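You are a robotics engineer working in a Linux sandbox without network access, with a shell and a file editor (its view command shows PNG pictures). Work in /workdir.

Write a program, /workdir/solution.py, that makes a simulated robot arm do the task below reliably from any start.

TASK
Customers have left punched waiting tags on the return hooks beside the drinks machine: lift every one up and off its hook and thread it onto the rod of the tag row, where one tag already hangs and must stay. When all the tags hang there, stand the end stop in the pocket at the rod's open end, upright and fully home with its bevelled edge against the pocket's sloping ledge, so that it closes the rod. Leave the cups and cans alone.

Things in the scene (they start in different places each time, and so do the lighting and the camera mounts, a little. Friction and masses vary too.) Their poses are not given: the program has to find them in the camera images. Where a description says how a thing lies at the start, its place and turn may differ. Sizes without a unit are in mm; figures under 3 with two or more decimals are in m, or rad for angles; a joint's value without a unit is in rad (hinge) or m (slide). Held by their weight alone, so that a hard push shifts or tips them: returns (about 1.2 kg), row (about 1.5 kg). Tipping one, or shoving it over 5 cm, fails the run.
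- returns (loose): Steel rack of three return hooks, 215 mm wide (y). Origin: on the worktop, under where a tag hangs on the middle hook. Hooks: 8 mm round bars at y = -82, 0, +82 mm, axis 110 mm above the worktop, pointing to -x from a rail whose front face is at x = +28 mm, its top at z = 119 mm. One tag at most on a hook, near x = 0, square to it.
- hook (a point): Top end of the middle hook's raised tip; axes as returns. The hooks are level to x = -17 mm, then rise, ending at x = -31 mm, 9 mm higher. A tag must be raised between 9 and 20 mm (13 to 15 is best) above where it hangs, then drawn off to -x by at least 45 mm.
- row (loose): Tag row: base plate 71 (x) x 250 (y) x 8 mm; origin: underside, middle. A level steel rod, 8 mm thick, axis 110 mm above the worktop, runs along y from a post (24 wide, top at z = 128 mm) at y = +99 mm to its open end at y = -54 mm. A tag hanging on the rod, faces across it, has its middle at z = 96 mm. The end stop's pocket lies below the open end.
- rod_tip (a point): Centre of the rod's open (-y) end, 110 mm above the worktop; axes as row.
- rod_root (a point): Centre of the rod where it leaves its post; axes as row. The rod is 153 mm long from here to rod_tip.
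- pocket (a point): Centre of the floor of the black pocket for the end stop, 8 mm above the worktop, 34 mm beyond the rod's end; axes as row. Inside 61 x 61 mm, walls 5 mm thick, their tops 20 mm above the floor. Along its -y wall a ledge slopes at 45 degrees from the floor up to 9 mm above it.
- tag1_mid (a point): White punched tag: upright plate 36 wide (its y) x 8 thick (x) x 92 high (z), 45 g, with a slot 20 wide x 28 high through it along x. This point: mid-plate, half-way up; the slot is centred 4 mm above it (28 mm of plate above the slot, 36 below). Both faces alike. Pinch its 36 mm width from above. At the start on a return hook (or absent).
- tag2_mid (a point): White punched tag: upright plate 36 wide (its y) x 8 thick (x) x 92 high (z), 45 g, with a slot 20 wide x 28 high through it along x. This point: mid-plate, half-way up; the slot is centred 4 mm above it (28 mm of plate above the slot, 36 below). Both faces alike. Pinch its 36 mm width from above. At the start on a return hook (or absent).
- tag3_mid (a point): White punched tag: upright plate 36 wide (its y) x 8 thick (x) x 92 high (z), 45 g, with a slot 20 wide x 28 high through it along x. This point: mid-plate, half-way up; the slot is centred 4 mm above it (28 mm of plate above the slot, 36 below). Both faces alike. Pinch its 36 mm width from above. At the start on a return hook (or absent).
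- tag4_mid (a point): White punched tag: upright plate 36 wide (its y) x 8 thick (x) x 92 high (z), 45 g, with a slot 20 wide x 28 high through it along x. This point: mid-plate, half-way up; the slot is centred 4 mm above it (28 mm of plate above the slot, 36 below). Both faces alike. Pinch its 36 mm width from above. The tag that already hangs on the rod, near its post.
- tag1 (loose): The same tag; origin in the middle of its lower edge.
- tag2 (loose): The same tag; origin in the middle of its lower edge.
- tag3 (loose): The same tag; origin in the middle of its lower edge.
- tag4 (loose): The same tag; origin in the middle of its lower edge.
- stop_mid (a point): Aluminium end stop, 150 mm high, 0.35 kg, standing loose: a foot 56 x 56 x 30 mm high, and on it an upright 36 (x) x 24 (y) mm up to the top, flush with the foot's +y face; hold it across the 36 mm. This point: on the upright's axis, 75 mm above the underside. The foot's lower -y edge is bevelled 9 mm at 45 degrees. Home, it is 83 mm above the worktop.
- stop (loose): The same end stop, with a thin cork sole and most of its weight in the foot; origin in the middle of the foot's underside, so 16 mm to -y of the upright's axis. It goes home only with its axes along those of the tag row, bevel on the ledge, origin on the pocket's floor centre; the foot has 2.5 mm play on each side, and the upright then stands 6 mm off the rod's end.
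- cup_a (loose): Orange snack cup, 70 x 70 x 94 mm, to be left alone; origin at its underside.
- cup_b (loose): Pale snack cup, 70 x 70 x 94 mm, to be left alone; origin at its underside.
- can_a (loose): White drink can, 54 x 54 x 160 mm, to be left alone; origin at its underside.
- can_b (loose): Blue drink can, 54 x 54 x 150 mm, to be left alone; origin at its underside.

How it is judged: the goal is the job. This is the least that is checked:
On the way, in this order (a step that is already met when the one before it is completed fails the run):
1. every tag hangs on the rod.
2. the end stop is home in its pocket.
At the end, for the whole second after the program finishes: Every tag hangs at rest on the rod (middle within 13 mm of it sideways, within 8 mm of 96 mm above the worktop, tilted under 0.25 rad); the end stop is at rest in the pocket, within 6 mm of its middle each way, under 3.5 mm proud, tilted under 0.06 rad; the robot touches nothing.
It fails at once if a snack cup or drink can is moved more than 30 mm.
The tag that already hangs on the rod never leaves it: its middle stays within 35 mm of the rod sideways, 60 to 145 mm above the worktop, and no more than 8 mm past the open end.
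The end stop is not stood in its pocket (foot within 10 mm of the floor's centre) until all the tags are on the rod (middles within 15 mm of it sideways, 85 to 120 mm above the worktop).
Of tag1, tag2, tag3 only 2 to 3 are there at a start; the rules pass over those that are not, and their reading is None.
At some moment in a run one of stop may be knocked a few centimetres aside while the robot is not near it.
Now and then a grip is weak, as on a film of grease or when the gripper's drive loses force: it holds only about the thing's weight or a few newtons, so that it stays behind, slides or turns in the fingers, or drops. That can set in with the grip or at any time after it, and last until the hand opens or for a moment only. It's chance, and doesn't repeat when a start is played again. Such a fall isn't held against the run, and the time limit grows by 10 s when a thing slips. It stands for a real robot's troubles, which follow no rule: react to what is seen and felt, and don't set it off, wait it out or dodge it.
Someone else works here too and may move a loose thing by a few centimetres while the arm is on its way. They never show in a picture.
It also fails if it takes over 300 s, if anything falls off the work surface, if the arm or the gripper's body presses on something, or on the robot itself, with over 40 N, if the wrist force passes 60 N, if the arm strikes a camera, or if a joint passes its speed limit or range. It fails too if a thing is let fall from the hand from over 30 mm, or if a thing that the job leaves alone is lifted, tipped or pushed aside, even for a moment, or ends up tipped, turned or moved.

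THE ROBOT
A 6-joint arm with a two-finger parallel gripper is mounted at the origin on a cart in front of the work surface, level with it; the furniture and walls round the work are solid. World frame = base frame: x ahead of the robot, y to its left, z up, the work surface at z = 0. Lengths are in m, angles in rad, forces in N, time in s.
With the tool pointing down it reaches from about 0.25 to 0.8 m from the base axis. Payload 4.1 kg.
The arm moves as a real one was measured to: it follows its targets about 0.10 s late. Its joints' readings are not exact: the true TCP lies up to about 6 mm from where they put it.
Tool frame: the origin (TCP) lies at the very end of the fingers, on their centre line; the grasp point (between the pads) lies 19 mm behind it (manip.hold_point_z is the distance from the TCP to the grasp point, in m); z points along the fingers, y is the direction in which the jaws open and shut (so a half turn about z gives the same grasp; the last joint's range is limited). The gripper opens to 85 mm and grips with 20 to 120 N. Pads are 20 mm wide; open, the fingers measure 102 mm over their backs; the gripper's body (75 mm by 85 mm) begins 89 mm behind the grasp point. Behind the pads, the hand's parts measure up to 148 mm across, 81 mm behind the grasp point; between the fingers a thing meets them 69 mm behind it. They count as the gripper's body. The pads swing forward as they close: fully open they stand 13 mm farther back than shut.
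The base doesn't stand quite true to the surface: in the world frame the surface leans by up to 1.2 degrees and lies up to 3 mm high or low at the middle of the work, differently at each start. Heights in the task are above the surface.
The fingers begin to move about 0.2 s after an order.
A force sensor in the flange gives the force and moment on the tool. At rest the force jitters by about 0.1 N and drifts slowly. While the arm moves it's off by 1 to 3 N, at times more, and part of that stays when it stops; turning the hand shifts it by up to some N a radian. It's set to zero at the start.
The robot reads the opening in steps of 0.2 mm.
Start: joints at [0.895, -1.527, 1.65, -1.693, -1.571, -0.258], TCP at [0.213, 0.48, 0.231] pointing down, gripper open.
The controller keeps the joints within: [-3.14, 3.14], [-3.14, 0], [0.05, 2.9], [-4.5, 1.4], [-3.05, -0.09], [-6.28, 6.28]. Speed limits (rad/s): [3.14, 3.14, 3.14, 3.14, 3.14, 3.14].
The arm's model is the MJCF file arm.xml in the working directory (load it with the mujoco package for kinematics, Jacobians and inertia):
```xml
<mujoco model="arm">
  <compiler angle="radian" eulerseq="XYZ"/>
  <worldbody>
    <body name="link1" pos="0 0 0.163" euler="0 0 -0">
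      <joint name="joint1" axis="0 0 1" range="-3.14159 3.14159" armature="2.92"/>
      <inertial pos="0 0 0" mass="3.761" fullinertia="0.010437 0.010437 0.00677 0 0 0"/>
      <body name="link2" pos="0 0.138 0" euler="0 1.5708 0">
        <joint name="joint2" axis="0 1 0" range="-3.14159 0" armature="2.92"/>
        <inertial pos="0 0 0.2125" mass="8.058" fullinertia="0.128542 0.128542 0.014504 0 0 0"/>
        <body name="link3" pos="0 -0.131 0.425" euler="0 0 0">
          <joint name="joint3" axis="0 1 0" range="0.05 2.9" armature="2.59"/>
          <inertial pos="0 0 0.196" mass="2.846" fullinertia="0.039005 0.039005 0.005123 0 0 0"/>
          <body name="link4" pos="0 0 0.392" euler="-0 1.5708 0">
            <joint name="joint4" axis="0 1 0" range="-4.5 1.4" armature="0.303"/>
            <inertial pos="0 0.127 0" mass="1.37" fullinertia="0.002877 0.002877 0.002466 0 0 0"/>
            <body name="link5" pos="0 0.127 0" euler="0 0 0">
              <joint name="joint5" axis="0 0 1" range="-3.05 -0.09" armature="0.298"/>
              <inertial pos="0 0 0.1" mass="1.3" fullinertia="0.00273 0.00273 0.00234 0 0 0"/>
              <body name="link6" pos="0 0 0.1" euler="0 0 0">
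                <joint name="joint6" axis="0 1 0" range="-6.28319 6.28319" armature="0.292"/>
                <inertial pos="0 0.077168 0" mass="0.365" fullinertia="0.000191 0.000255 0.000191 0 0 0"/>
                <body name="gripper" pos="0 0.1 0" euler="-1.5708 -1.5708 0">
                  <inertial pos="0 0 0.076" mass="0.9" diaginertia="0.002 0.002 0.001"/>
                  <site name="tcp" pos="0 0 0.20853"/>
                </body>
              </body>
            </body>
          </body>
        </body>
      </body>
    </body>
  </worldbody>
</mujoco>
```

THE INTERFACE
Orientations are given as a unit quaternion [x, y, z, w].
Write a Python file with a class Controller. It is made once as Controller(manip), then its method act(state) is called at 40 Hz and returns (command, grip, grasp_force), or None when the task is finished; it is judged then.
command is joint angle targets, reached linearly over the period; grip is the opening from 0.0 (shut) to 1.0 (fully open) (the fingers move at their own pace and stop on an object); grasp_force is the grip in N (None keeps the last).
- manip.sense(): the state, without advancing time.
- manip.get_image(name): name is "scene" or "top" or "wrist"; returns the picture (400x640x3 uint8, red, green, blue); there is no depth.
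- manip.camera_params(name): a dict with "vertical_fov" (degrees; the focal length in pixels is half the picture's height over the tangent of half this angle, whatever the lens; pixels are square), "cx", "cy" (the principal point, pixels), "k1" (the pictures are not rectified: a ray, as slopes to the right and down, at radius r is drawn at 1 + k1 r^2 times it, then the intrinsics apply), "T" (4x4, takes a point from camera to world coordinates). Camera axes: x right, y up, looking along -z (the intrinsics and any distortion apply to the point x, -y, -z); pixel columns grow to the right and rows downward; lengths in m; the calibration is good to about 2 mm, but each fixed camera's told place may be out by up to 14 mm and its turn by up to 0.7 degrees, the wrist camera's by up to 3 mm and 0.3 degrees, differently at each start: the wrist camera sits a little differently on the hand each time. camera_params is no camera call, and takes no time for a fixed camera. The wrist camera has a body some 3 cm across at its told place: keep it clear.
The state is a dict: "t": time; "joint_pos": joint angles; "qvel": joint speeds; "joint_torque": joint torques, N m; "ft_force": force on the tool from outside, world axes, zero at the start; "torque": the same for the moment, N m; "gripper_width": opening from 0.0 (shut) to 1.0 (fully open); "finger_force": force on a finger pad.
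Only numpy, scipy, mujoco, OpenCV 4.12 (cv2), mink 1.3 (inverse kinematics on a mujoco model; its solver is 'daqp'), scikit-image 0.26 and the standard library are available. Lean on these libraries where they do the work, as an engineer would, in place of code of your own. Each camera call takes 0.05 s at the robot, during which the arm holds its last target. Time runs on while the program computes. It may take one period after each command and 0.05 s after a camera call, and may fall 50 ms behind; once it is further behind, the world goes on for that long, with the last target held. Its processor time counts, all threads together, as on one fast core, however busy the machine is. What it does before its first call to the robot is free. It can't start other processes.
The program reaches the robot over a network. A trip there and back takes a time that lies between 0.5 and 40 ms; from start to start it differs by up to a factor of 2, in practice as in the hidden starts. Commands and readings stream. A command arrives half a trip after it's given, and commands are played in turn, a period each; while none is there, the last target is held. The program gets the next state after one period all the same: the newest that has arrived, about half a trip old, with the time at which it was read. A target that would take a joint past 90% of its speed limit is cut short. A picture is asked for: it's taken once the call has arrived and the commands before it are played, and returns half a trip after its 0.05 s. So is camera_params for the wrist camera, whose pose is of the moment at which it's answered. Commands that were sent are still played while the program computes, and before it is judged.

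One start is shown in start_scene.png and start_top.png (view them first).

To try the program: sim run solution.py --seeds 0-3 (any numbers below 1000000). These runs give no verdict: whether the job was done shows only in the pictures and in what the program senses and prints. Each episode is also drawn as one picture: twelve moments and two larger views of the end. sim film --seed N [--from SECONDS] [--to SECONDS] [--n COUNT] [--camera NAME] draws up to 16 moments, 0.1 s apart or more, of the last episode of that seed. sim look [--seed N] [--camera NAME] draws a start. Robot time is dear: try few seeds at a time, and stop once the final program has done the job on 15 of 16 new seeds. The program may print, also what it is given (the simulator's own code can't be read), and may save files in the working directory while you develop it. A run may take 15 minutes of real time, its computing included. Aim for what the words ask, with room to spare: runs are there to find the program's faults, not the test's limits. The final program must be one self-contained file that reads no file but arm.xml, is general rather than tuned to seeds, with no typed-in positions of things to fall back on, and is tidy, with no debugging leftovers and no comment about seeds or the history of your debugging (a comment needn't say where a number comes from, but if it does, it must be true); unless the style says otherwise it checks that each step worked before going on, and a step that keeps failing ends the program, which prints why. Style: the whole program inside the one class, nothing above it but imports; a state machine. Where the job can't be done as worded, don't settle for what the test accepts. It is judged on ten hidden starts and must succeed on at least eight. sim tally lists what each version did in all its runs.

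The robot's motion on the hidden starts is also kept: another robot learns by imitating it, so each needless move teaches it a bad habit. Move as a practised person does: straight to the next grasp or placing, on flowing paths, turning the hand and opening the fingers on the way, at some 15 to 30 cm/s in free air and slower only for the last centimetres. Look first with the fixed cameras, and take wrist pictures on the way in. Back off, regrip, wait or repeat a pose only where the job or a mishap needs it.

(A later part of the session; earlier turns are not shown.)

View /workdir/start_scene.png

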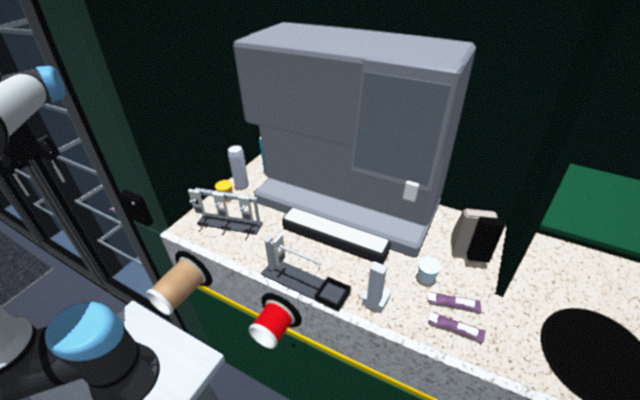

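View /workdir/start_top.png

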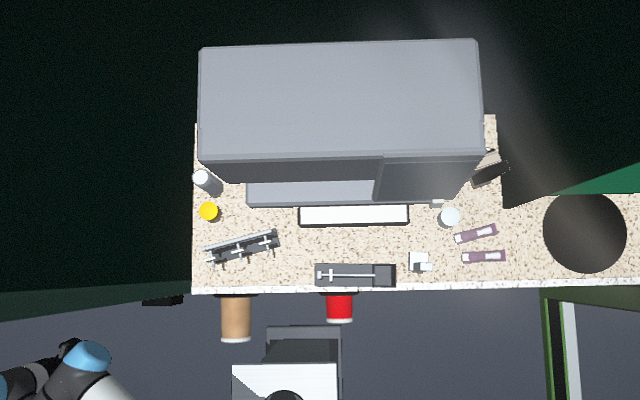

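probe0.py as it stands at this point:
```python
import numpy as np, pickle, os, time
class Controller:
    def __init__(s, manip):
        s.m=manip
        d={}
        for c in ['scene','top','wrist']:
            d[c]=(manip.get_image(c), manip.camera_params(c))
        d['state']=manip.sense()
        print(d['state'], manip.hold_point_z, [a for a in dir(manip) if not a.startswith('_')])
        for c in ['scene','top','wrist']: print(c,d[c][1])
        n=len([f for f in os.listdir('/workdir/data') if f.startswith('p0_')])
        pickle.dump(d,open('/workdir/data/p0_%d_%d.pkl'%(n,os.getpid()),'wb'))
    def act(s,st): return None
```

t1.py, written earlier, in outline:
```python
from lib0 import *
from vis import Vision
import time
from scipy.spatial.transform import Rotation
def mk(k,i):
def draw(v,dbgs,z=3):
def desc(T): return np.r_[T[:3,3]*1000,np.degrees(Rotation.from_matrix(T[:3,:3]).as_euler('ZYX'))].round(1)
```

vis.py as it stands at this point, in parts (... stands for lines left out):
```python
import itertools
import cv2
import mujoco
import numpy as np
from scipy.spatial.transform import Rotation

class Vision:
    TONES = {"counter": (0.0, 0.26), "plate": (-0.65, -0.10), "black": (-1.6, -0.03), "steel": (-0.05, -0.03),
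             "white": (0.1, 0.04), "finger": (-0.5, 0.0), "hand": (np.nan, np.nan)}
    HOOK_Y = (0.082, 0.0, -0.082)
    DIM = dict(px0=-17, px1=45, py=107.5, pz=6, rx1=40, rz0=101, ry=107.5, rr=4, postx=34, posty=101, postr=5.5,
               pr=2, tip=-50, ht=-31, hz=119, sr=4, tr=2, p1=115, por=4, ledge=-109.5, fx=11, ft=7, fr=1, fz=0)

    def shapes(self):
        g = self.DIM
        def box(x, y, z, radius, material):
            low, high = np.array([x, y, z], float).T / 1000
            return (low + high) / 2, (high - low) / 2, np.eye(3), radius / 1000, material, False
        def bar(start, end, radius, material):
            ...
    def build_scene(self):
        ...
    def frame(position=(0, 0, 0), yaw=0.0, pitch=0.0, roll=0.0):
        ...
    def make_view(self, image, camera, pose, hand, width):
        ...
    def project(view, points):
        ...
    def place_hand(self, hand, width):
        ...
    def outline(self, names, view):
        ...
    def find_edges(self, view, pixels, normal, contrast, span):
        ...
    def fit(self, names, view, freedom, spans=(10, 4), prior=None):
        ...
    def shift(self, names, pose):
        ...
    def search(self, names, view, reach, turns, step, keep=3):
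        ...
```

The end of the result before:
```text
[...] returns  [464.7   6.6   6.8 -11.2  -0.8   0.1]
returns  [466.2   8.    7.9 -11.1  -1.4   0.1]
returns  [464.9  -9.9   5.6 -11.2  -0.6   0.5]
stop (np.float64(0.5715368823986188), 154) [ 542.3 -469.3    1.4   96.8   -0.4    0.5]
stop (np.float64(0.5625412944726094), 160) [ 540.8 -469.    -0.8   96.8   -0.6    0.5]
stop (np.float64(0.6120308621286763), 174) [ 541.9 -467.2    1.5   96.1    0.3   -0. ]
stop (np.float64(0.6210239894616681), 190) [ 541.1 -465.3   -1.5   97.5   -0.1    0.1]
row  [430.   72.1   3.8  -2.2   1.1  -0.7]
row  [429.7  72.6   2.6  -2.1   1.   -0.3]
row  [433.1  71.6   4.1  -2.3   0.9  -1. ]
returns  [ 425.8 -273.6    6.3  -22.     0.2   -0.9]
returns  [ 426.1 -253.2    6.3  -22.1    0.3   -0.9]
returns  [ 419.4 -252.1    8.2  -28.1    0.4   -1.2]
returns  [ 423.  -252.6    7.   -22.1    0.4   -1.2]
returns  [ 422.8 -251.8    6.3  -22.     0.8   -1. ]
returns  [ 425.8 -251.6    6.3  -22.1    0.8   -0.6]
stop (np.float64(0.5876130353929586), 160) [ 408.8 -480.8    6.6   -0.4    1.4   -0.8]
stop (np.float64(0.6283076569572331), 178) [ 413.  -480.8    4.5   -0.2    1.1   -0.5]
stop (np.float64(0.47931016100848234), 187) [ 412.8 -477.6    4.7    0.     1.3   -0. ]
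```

```bash
cd /workdir; sed -i '/print(/d' probe0.py; sim run probe0.py --seeds 2-17 | tail -3; ls data | wc -l
python3 - <<'E'
s=open('vis.py').read()
s=s.replace('''px0=-17, px1=45, py=107.5, pz=6, rx1=40, rz0=101, ry=107.5, rr=4, postx=34, posty=101, postr=5.5,
               pr=2, tip=-50, ht=-31, hz=119, sr=4, tr=2, p1=115, por=4''','''px0=-9, px1=51, py=107.5, pz=5, rx1=40, rz0=103, ry=106, rr=2.5, postx=34, posty=100, postr=6,
               pr=0, tip=-50, ht=-27, hz=119, sr=3, tr=0, p1=112, por=3''')
s+='''
    def plan_view(self, view, height):
        """Worktop and darkness masks of a fixed picture, laid out on a level grid within the arm's reach."""
        x, y = np.meshgrid(np.arange(0.2, 0.8, 0.004), np.arange(-0.8, 0.8, 0.004), indexing="ij")
        ground = np.dstack([x, y, np.full_like(x, height)])
        light, warmth = cv2.split(cv2.remap(view["features"], self.project(view, ground).astype(np.float32), None, cv2.INTER_LINEAR))
        bright = light > np.percentile(light, 75)
        top_light, top_warmth = np.median(light[bright]), np.median(warmth[bright])
        worktop = np.clip((warmth - top_warmth + 1.3) / 0.8, 0, 1) * (light > top_light - 2.2) * (warmth < top_warmth + 3)
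        return ground, worktop.astype(np.float32), (light < top_light - 0.7).astype(np.float32)

    def islands(self, ground, inside, around, size, yaws, count):
        """Level poses at which a rectangle of this size best covers `inside` and is bordered by `around`."""
        cells = np.arange(-36, 37) * 0.004
        x, y = np.meshgrid(cells, cells, indexing="ij")
        scores = []
        for yaw in yaws:
            beyond = np.maximum(abs(x * np.cos(yaw) + y * np.sin(yaw)) - size[0] / 2, abs(y * np.cos(yaw) - x * np.sin(yaw)) - size[1] / 2)
            core, ring = beyond < 0, (beyond > 0.008) & (beyond < 0.028)
            scores.append(cv2.filter2D(inside, -1, core / core.sum()) * cv2.filter2D(around, -1, ring / ring.sum()))
        best, turn = np.max(scores, 0), np.argmax(scores, 0)
        self.dbg_best = best
        return [self.frame((*ground[i, j, :2], 0), yaws[turn[i, j]])
                for i, j in peak_local_max(best, min_distance=int(size[1] / 0.008), num_peaks=count, exclude_border=False)]

    def locate(self, names, view, starts, reach, turns, step, freedom, tries=3):
        """Search round each start, refine the best few finds and keep the best; returns its score."""
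        found = []
        for start in starts:
            self.shift(names, start)
            found += self.search(names, view, reach, turns, step)
        fitted = [(0.0, starts[0])]
        for _, pose in sorted(found, key=lambda item: -item[0])[:tries]:
            self.shift(names, pose)
            fitted.append((self.fit(names, view, freedom, (5, 3))[0], self.poses[names[0]]))
        self.dbg_l = [(round(float(s),2), p[:2,3].round(3), round(np.degrees(np.arctan2(p[1,0],p[0,0])))) for s, p in fitted[1:]]
        score, pose = max(fitted, key=lambda item: item[0])
        self.shift(names, pose)
        return score
'''
s=s.replace("from scipy.spatial.transform import Rotation","from scipy.spatial.transform import Rotation\nfrom skimage.feature import peak_local_max")
open('vis.py','w').write(s)
E
cat > t3.py <<'E'
from t1 import *
out=[];out2=[]
FL=[.01,.01,.001,.002,.002,.1]
for f in sorted(glob.glob('data/p0*'),key=lambda f:int(f.split('_')[2][:-4])):
    d=pickle.load(open(f,'rb')); t=time.time()
    top,sc=[V.make_view(d[c][0],d[c][1],d[c][1]['T'],None,None) for c in ('top','scene')]
    g,w,dark=V.plan_view(top,.01)
    c=V.islands(g,dark*(1-w)*.5+.5*(1-w),w,(.064,.225),np.arange(-np.pi/2,np.pi/2,np.pi/30),2)
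    c=c+[p@V.frame(yaw=np.pi) for p in c]; V.poses={}; D=[]; print(f,time.time()-t)
    for n,off in (('row',0),('returns',-.021)):
        V.poses[n]=np.eye(4); s=V.locate([n],top,[p@V.frame((off,0,0)) for p in c],(.012,.024),[-.05,0,.05],.004,FL,4); print(' ',n,V.dbg_l)
        V.fit([n],top,FL,(3,)); D.append(V.dbg)
    sc_=[]
    for j,y in enumerate(V.HOOK_Y):
        V.poses[f'tag{j}']=V.poses['returns']@V.frame((0,y,.096)); sc_.append(V.locate([f'tag{j}'],top,[V.poses[f'tag{j}']],(.008,.002),[0],.002,[.002]*3+[.01]*3)); 
    print('  tags',np.round(sc_,2))
    c=V.islands(g,(1-w)*(1-.7*dark),w,(.06,.06),[0,np.pi/4],4); V.poses['stop']=np.eye(4)
    s=V.locate(['stop'],top,c,(.024,.024),np.arange(0,6.28,np.pi/8),.004,FL,4); print('  stop',V.dbg_l); V.fit(['stop'],top,FL,(3,)); D.append(V.dbg)
    s=V.locate(['stop'],sc,[V.poses['stop']],(.05,.05),np.arange(0,6.28,np.pi/8),.005,FL,3); print('  stop',V.dbg_l, time.time()-t)
    out.append(draw(top,D,2)[380:620,340:980]); out2.append(cv2.resize(np.hstack([w[::-1,::-1]*255]).astype(np.uint8),(640,240)))
cv2.imwrite('a0.png',np.vstack([np.hstack(out[i:i+3]) for i in range(0,18,3)]))
cv2.imwrite('a1.png',np.vstack([np.hstack(out2[i:i+3]) for i in range(0,18,3)]))
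E
python3 t3.py
```

View /workdir/a0.png

View /workdir/a1.png

```text
seed 17: ran (1.55 s)
  peaks (forces smoothed over 0.04 s; joint_speed as a share of its limit): {'wrist_N': 0.02, 'joint_speed': 0.0}
16 run
20
data/p0_0_921.pkl 0.24425816535949707
  row [(0.76, array([0.424, 0.094]), -3), (0.76, array([0.424, 0.094]), -3), (0.51, array([0.424, 0.095]), 178), (0.51, array([0.424, 0.095]), 178)]
  returns [(0.65, array([ 0.419, -0.232]), -22), (0.65, array([ 0.419, -0.232]), -22), (0.41, array([ 0.457, -0.247]), 158), (0.65, array([ 0.419, -0.232]), -22)]
  tags [0.7  0.82 0.48]
  stop [(0.66, array([ 0.404, -0.459]), -3), (0.42, array([ 0.404, -0.458]), -92), (0.41, array([ 0.404, -0.457]), 86), (0.33, array([ 0.573, -0.07 ]), 17)]
  stop [(0.61, array([ 0.421, -0.476]), 1), (0.61, array([ 0.42 , -0.477]), 3), (0.39, array([ 0.42 , -0.475]), 91)] 0.6923282146453857
data/p0_1_922.pkl 0.23366999626159668
  row [(0.77, array([ 0.479, -0.242]), 5), (0.78, array([ 0.479, -0.242]), 4), (0.53, array([ 0.479, -0.24 ]), -175), (0.76, array([ 0.48 , -0.242]), 5)]
  returns [(0.67, array([0.473, 0.012]), -11), (0.68, array([0.473, 0.012]), -12), (0.68, array([0.473, 0.012]), -12), (0.4, array([0.515, 0.005]), 169)]
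  tags [0.5  0.59 0.69]
  stop [(0.64, array([ 0.547, -0.466]), 97), (0.7, array([ 0.483, -0.043]), -97), (0.61, array([ 0.485, -0.046]), 76), (0.32, array([ 0.477, -0.053]), 140)]
  stop [(0.3, array([ 0.474, -0.075]), 62), (0.33, array([ 0.474, -0.076]), 79), (0.33, array([ 0.476, -0.075]), -10)] 0.6777784824371338
data/p0_3_1480.pkl 0.23641061782836914
  row [(0.74, array([ 0.447, -0.176]), -10), (0.72, array([ 0.448, -0.176]), -10), (0.54, array([ 0.447, -0.176]), 170), (0.56, array([ 0.447, -0.176]), 170)]
  returns [(0.69, array([0.494, 0.108]), -2), (0.68, array([0.495, 0.108]), -2), (0.5, array([0.536, 0.107]), 179), (0.68, array([0.495, 0.108]), -2)]
  tags [0.54 0.58 0.6 ]
  stop [(0.59, array([ 0.473, -0.426]), -145), (0.58, array([0.511, 0.041]), 178), (0.6, array([ 0.474, -0.426]), -149), (0.59, array([0.511, 0.06 ]), -94)]
  stop [(0.56, array([ 0.449, -0.42 ]), -151), (0.56, array([ 0.449, -0.42 ]), -154), (0.38, array([ 0.449, -0.418]), -139)] 0.6745681762695312
data/p0_2_1482.pkl 0.23989343643188477
  row [(0.73, array([0.437, 0.113]), -7), (0.71, array([0.437, 0.113]), -7), (0.5, array([0.437, 0.115]), 172), (0.74, array([0.437, 0.113]), -7)]
  returns [(0.66, array([ 0.444, -0.181]), -16), (0.67, array([ 0.444, -0.182]), -16), (0.66, array([ 0.444, -0.181]), -16), (0.39, array([ 0.485, -0.193]), 164)]
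  tags [0.68 0.47 0.46]
  stop [(0.6, array([ 0.492, -0.447]), 94), (0.36, array([ 0.492, -0.464]), 4), (0.55, array([ 0.493, -0.446]), 96), (0.2, array([ 0.648, -0.554]), -35)]
  stop [(0.51, array([ 0.487, -0.43 ]), 98), (0.49, array([ 0.482, -0.43 ]), -81), (0.5, array([ 0.487, -0.429]), 101)] 0.7006397247314453
data/p0_5_1488.pkl 0.23857426643371582
  row [(0.73, array([ 0.422, -0.162]), -8), (0.71, array([ 0.423, -0.162]), -8), (0.52, array([ 0.423, -0.161]), 172), (0.73, array([ 0.422, -0.162]), -8)]
  returns [(0.4, array([ 0.666, -0.817]), -176), (0.4, array([ 0.622, -0.794]), 5), (0.35, array([ 0.653, -0.795]), 178), (0.4, array([ 0.627, -0.793]), 1)]
  tags [0.32 0.32 0.31]
  stop [(0.43, array([0.522, 0.027]), -72), (0.53, array([0.525, 0.027]), -170), (0.55, array([0.524, 0.027]), 104), (0.46, array([ 0.412, -0.254]), 1)]
  stop [(0.33, array([0.526, 0.015]), 60), (0.26, array([ 0.516, -0.002]), 40), (0.33, array([0.524, 0.016]), 74)] 0.6904561519622803
data/p0_4_1489.pkl 0.2451021671295166
  row [(0.76, array([0.454, 0.113]), -11), (0.75, array([0.454, 0.113]), -11), (0.5, array([0.454, 0.116]), 169), (0.76, array([0.454, 0.113]), -11)]
  returns [(0.37, array([ 0.675, -0.793]), -173), (0.35, array([ 0.638, -0.796]), 3), (0.36, array([ 0.665, -0.795]), 177), (0.36, array([ 0.664, -0.795]), 178)]
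  tags [0.32 0.27 0.31]
  stop [(0.3, array([ 0.589, -0.538]), 114), (0.28, array([ 0.59 , -0.537]), -68), (0.25, array([ 0.592, -0.083]), 176), (0.31, array([ 0.584, -0.536]), 39)]
  stop [(0.3, array([ 0.612, -0.533]), 12), (0.29, array([ 0.611, -0.531]), 170), (0.27, array([ 0.612, -0.532]), -173)] 0.6951327323913574
data/p0_6_1515.pkl 0.23640012741088867
  row [(0.64, array([ 0.444, -0.266]), -4), (0.64, array([ 0.445, -0.265]), -4), (0.44, array([ 0.445, -0.263]), 177), (0.48, array([ 0.445, -0.263]), 176)]
  returns [(0.22, array([ 0.686, -0.805]), -173), (0.2, array([ 0.681, -0.809]), 177), (0.25, array([ 0.651, -0.808]), 3), (0.21, array([ 0.618, -0.807]), -2)]
  tags [0.05 0.29 0.28]
  stop [(0.61, array([ 0.469, -0.481]), -47), (0.4, array([ 0.473, -0.483]), -23), (0.53, array([ 0.468, -0.48 ]), -53), (0.34, array([ 0.644, -0.73 ]), 110)]
  stop [(0.64, array([ 0.479, -0.465]), -51), (0.55, array([ 0.478, -0.464]), -56), (0.49, array([ 0.48 , -0.467]), -41)] 0.6920502185821533
data/p0_8_1518.pkl 0.23979878425598145
  row [(0.69, array([0.49 , 0.141]), 8), (0.68, array([0.49 , 0.141]), 8), (0.49, array([0.49 , 0.141]), -172), (0.7, array([0.49 , 0.141]), 8)]
  returns [(0.68, array([ 0.451, -0.127]), -24), (0.68, array([ 0.451, -0.127]), -25), (0.67, array([ 0.451, -0.127]), -24), (0.36, array([ 0.49 , -0.144]), 155)]
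  tags [0.64 0.5  0.66]
  stop [(0.71, array([ 0.486, -0.402]), 16), (0.5, array([ 0.491, -0.397]), 41), (0.43, array([ 0.49 , -0.398]), 114), (0.26, array([ 0.634, -0.528]), -44)]
  stop [(0.54, array([ 0.466, -0.401]), 17), (0.45, array([ 0.463, -0.402]), -72), (0.4, array([ 0.469, -0.4  ]), 109)] 0.7085034847259521
data/p0_7_1521.pkl 0.23439240455627441
  row [(0.7, array([ 0.449, -0.281]), -3), (0.53, array([ 0.45, -0.28]), 177), (0.7, array([ 0.45 , -0.281]), -3), (0.53, array([ 0.45, -0.28]), 177)]
  returns [(0.35, array([ 0.642, -0.81 ]), 6), (0.37, array([ 0.683, -0.805]), -173), (0.36, array([ 0.684, -0.806]), -173), (0.37, array([ 0.642, -0.811]), 6)]
  tags [0.34 0.37 0.25]
  stop [(0.37, array([ 0.583, -0.087]), 26), (0.33, array([ 0.629, -0.574]), -179), (0.3, array([ 0.628, -0.577]), 88), (0.31, array([ 0.628, -0.573]), 2)]
  stop [(0.22, array([ 0.614, -0.08 ]), -175), (0.2, array([ 0.612, -0.086]), -15), (0.15, array([ 0.536, -0.103]), -152)] 0.6674158573150635
data/p0_9_1524.pkl 0.24071741104125977
  row [(0.66, array([ 0.455, -0.194]), 0), (0.66, array([ 0.455, -0.194]), -1), (0.67, array([ 0.455, -0.194]), 0), (0.48, array([ 0.455, -0.193]), -180)]
  returns [(0.72, array([0.477, 0.092]), 25), (0.73, array([0.477, 0.092]), 25), (0.72, array([0.477, 0.092]), 25), (0.46, array([0.515, 0.11 ]), -155)]
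  tags [0.5  0.61 0.24]
  stop [(0.47, array([ 0.459, -0.096]), 175), (0.41, array([ 0.457, -0.102]), -136), (0.37, array([ 0.457, -0.099]), -50), (0.33, array([0.546, 0.048]), 67)]
  stop [(0.33, array([ 0.429, -0.1  ]), -169), (0.3, array([ 0.435, -0.113]), 82), (0.31, array([ 0.43, -0.13]), -3)] 0.6844825744628906
data/p0_10_1547.pkl 0.24057602882385254
  row [(0.65, array([ 0.482, -0.169]), 8), (0.67, array([ 0.481, -0.169]), 7), (0.45, array([ 0.482, -0.17 ]), -172), (0.46, array([ 0.482, -0.17 ]), -172)]
  returns [(0.38, array([ 0.683, -0.787]), -178), (0.38, array([ 0.683, -0.787]), -177), (0.38, array([ 0.641, -0.79 ]), 3), (0.31, array([ 0.673, -0.825]), 173)]
  tags [0.34 0.24 0.27]
  stop [(0.6, array([ 0.427, -0.403]), 7), (0.57, array([ 0.427, -0.403]), 10), (0.36, array([ 0.427, -0.401]), -76), (0.34, array([ 0.603, -0.529]), 5)]
  stop [(0.58, array([ 0.438, -0.401]), 9), (0.38, array([ 0.438, -0.401]), 98), (0.38, array([ 0.433, -0.402]), -81)] 0.6656770706176758
data/p0_11_1550.pkl 0.2353501319885254
  row [(0.67, array([ 0.418, -0.164]), -9), (0.68, array([ 0.418, -0.164]), -9), (0.47, array([ 0.418, -0.164]), 172), (0.47, array([ 0.418, -0.164]), 172)]
  returns [(0.68, array([0.446, 0.161]), -26), (0.68, array([0.446, 0.161]), -25), (0.68, array([0.446, 0.161]), -26), (0.47, array([0.484, 0.143]), 154)]
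  tags [0.29 0.6  0.64]
  stop [(0.61, array([ 0.42 , -0.488]), 108), (0.39, array([ 0.418, -0.486]), 21), (0.57, array([ 0.42 , -0.487]), 106), (0.31, array([ 0.565, -0.083]), 19)]
  stop [(0.55, array([ 0.424, -0.491]), 107), (0.46, array([ 0.423, -0.492]), 100), (0.4, array([ 0.419, -0.494]), -77)] 0.6552903652191162
data/p0_12_1553.pkl 0.2283158302307129
  row [(0.73, array([0.484, 0.052]), -9), (0.72, array([0.484, 0.052]), -9), (0.47, array([0.485, 0.054]), 171), (0.49, array([0.485, 0.054]), 171)]
  returns [(0.66, array([ 0.431, -0.232]), 3), (0.65, array([ 0.431, -0.232]), 3), (0.65, array([ 0.431, -0.232]), 3), (0.37, array([ 0.473, -0.23 ]), -176)]
  tags [0.77 0.43 0.41]
  stop [(0.63, array([ 0.448, -0.174]), 88), (0.66, array([ 0.428, -0.48 ]), 96), (0.39, array([ 0.45 , -0.172]), -177), (0.68, array([ 0.428, -0.481]), 99)]
  stop [(0.59, array([ 0.432, -0.495]), 98), (0.55, array([ 0.428, -0.496]), -82), (0.56, array([ 0.432, -0.495]), 99)] 0.6318871974945068
data/p0_13_1556.pkl 0.23151040077209473
  row [(0.67, array([0.535, 0.136]), -12), (0.68, array([0.535, 0.136]), -12), (0.68, array([0.535, 0.136]), -12), (0.44, array([0.535, 0.136]), 169)]
  returns [(0.72, array([ 0.448, -0.129]), 1), (0.72, array([ 0.448, -0.129]), 1), (0.72, array([ 0.448, -0.129]), 1), (0.32, array([ 0.49 , -0.128]), -179)]
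  tags [0.36 0.75 0.61]
  stop [(0.59, array([ 0.463, -0.302]), 15), (0.51, array([ 0.463, -0.3  ]), -71), (0.43, array([ 0.463, -0.301]), 104), (0.25, array([ 0.648, -0.549]), 4)]
  stop [(0.64, array([ 0.45 , -0.309]), 17), (0.58, array([ 0.45, -0.31]), 20), (0.41, array([ 0.45 , -0.308]), 107)] 0.6349313259124756
data/p0_14_1581.pkl 0.23327112197875977
  row [(0.66, array([ 0.435, -0.201]), 1), (0.67, array([ 0.434, -0.201]), 1), (0.67, array([ 0.435, -0.201]), 2), (0.47, array([ 0.434, -0.2  ]), -179)]
  returns [(0.73, array([0.495, 0.123]), 17), (0.73, array([0.495, 0.123]), 17), (0.72, array([0.495, 0.123]), 17), (0.42, array([0.536, 0.136]), -163)]
  tags [0.08 0.66 0.62]
  stop [(0.66, array([ 0.482, -0.43 ]), -64), (0.54, array([ 0.482, -0.432]), 25), (0.44, array([ 0.481, -0.428]), -153), (0.32, array([0.534, 0.05 ]), 156)]
  stop [(0.52, array([ 0.479, -0.429]), -67), (0.39, array([ 0.485, -0.428]), 112), (0.28, array([ 0.48 , -0.434]), -45)] 0.6498775482177734
data/p0_15_1584.pkl 0.22742962837219238
  row [(0.6, array([ 0.418, -0.146]), -4), (0.61, array([ 0.418, -0.146]), -4), (0.41, array([ 0.418, -0.147]), 177), (0.38, array([ 0.417, -0.17 ]), 177)]
  returns [(0.25, array([ 0.677, -0.788]), -170), (0.23, array([ 0.677, -0.79 ]), 175), (0.22, array([ 0.674, -0.79 ]), 179), (0.22, array([ 0.647, -0.791]), 4)]
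  tags [0.27 0.14 0.07]
  stop [(0.41, array([ 0.393, -0.166]), -91), (0.07, array([ 0.393, -0.128]), -179), (0.17, array([ 0.38 , -0.179]), 3), (0.28, array([ 0.388, -0.169]), 98)]
  stop [(0.15, array([ 0.336, -0.215]), 61), (0.18, array([ 0.34 , -0.205]), 43), (0.18, array([ 0.333, -0.214]), 136)] 0.6499531269073486
data/p0_16_1587.pkl 0.23964524269104004
  row [(0.71, array([0.516, 0.121]), 7), (0.71, array([0.516, 0.122]), 8), (0.47, array([0.516, 0.123]), -171), (0.72, array([0.516, 0.122]), 7)]
  returns [(0.73, array([ 0.415, -0.204]), -2), (0.73, array([ 0.415, -0.204]), -2), (0.72, array([ 0.415, -0.204]), -2), (0.4, array([ 0.456, -0.206]), 178)]
  tags [0.81 0.79 0.55]
  stop [(0.57, array([ 0.417, -0.427]), -51), (0.48, array([ 0.434, -0.281]), -88), (0.55, array([ 0.417, -0.427]), -54), (0.47, array([ 0.434, -0.279]), 92)]
  stop [(0.57, array([ 0.425, -0.408]), -55), (0.54, array([ 0.424, -0.407]), -58), (0.37, array([ 0.435, -0.414]), -11)] 0.6629171371459961
data/p0_17_1594.pkl 0.24143028259277344
  row [(0.66, array([ 0.452, -0.092]), 3), (0.66, array([ 0.453, -0.092]), 3), (0.45, array([ 0.454, -0.112]), -177), (0.45, array([ 0.454, -0.111]), -177)]
  returns [(0.69, array([0.518, 0.136]), 5), (0.69, array([0.518, 0.136]), 5), (0.69, array([0.518, 0.136]), 5), (0.42, array([0.559, 0.14 ]), -176)]
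  tags [0.41 0.1  0.52]
  stop [(0.67, array([ 0.447, -0.389]), -113), (0.53, array([ 0.448, -0.389]), -23), (0.64, array([ 0.447, -0.389]), -115), (0.29, array([ 0.579, -0.074]), 175)]
  stop [(0.56, array([ 0.465, -0.388]), -115), (0.5, array([ 0.466, -0.387]), 159), (0.47, array([ 0.465, -0.387]), -124)] 0.661700963973999
```

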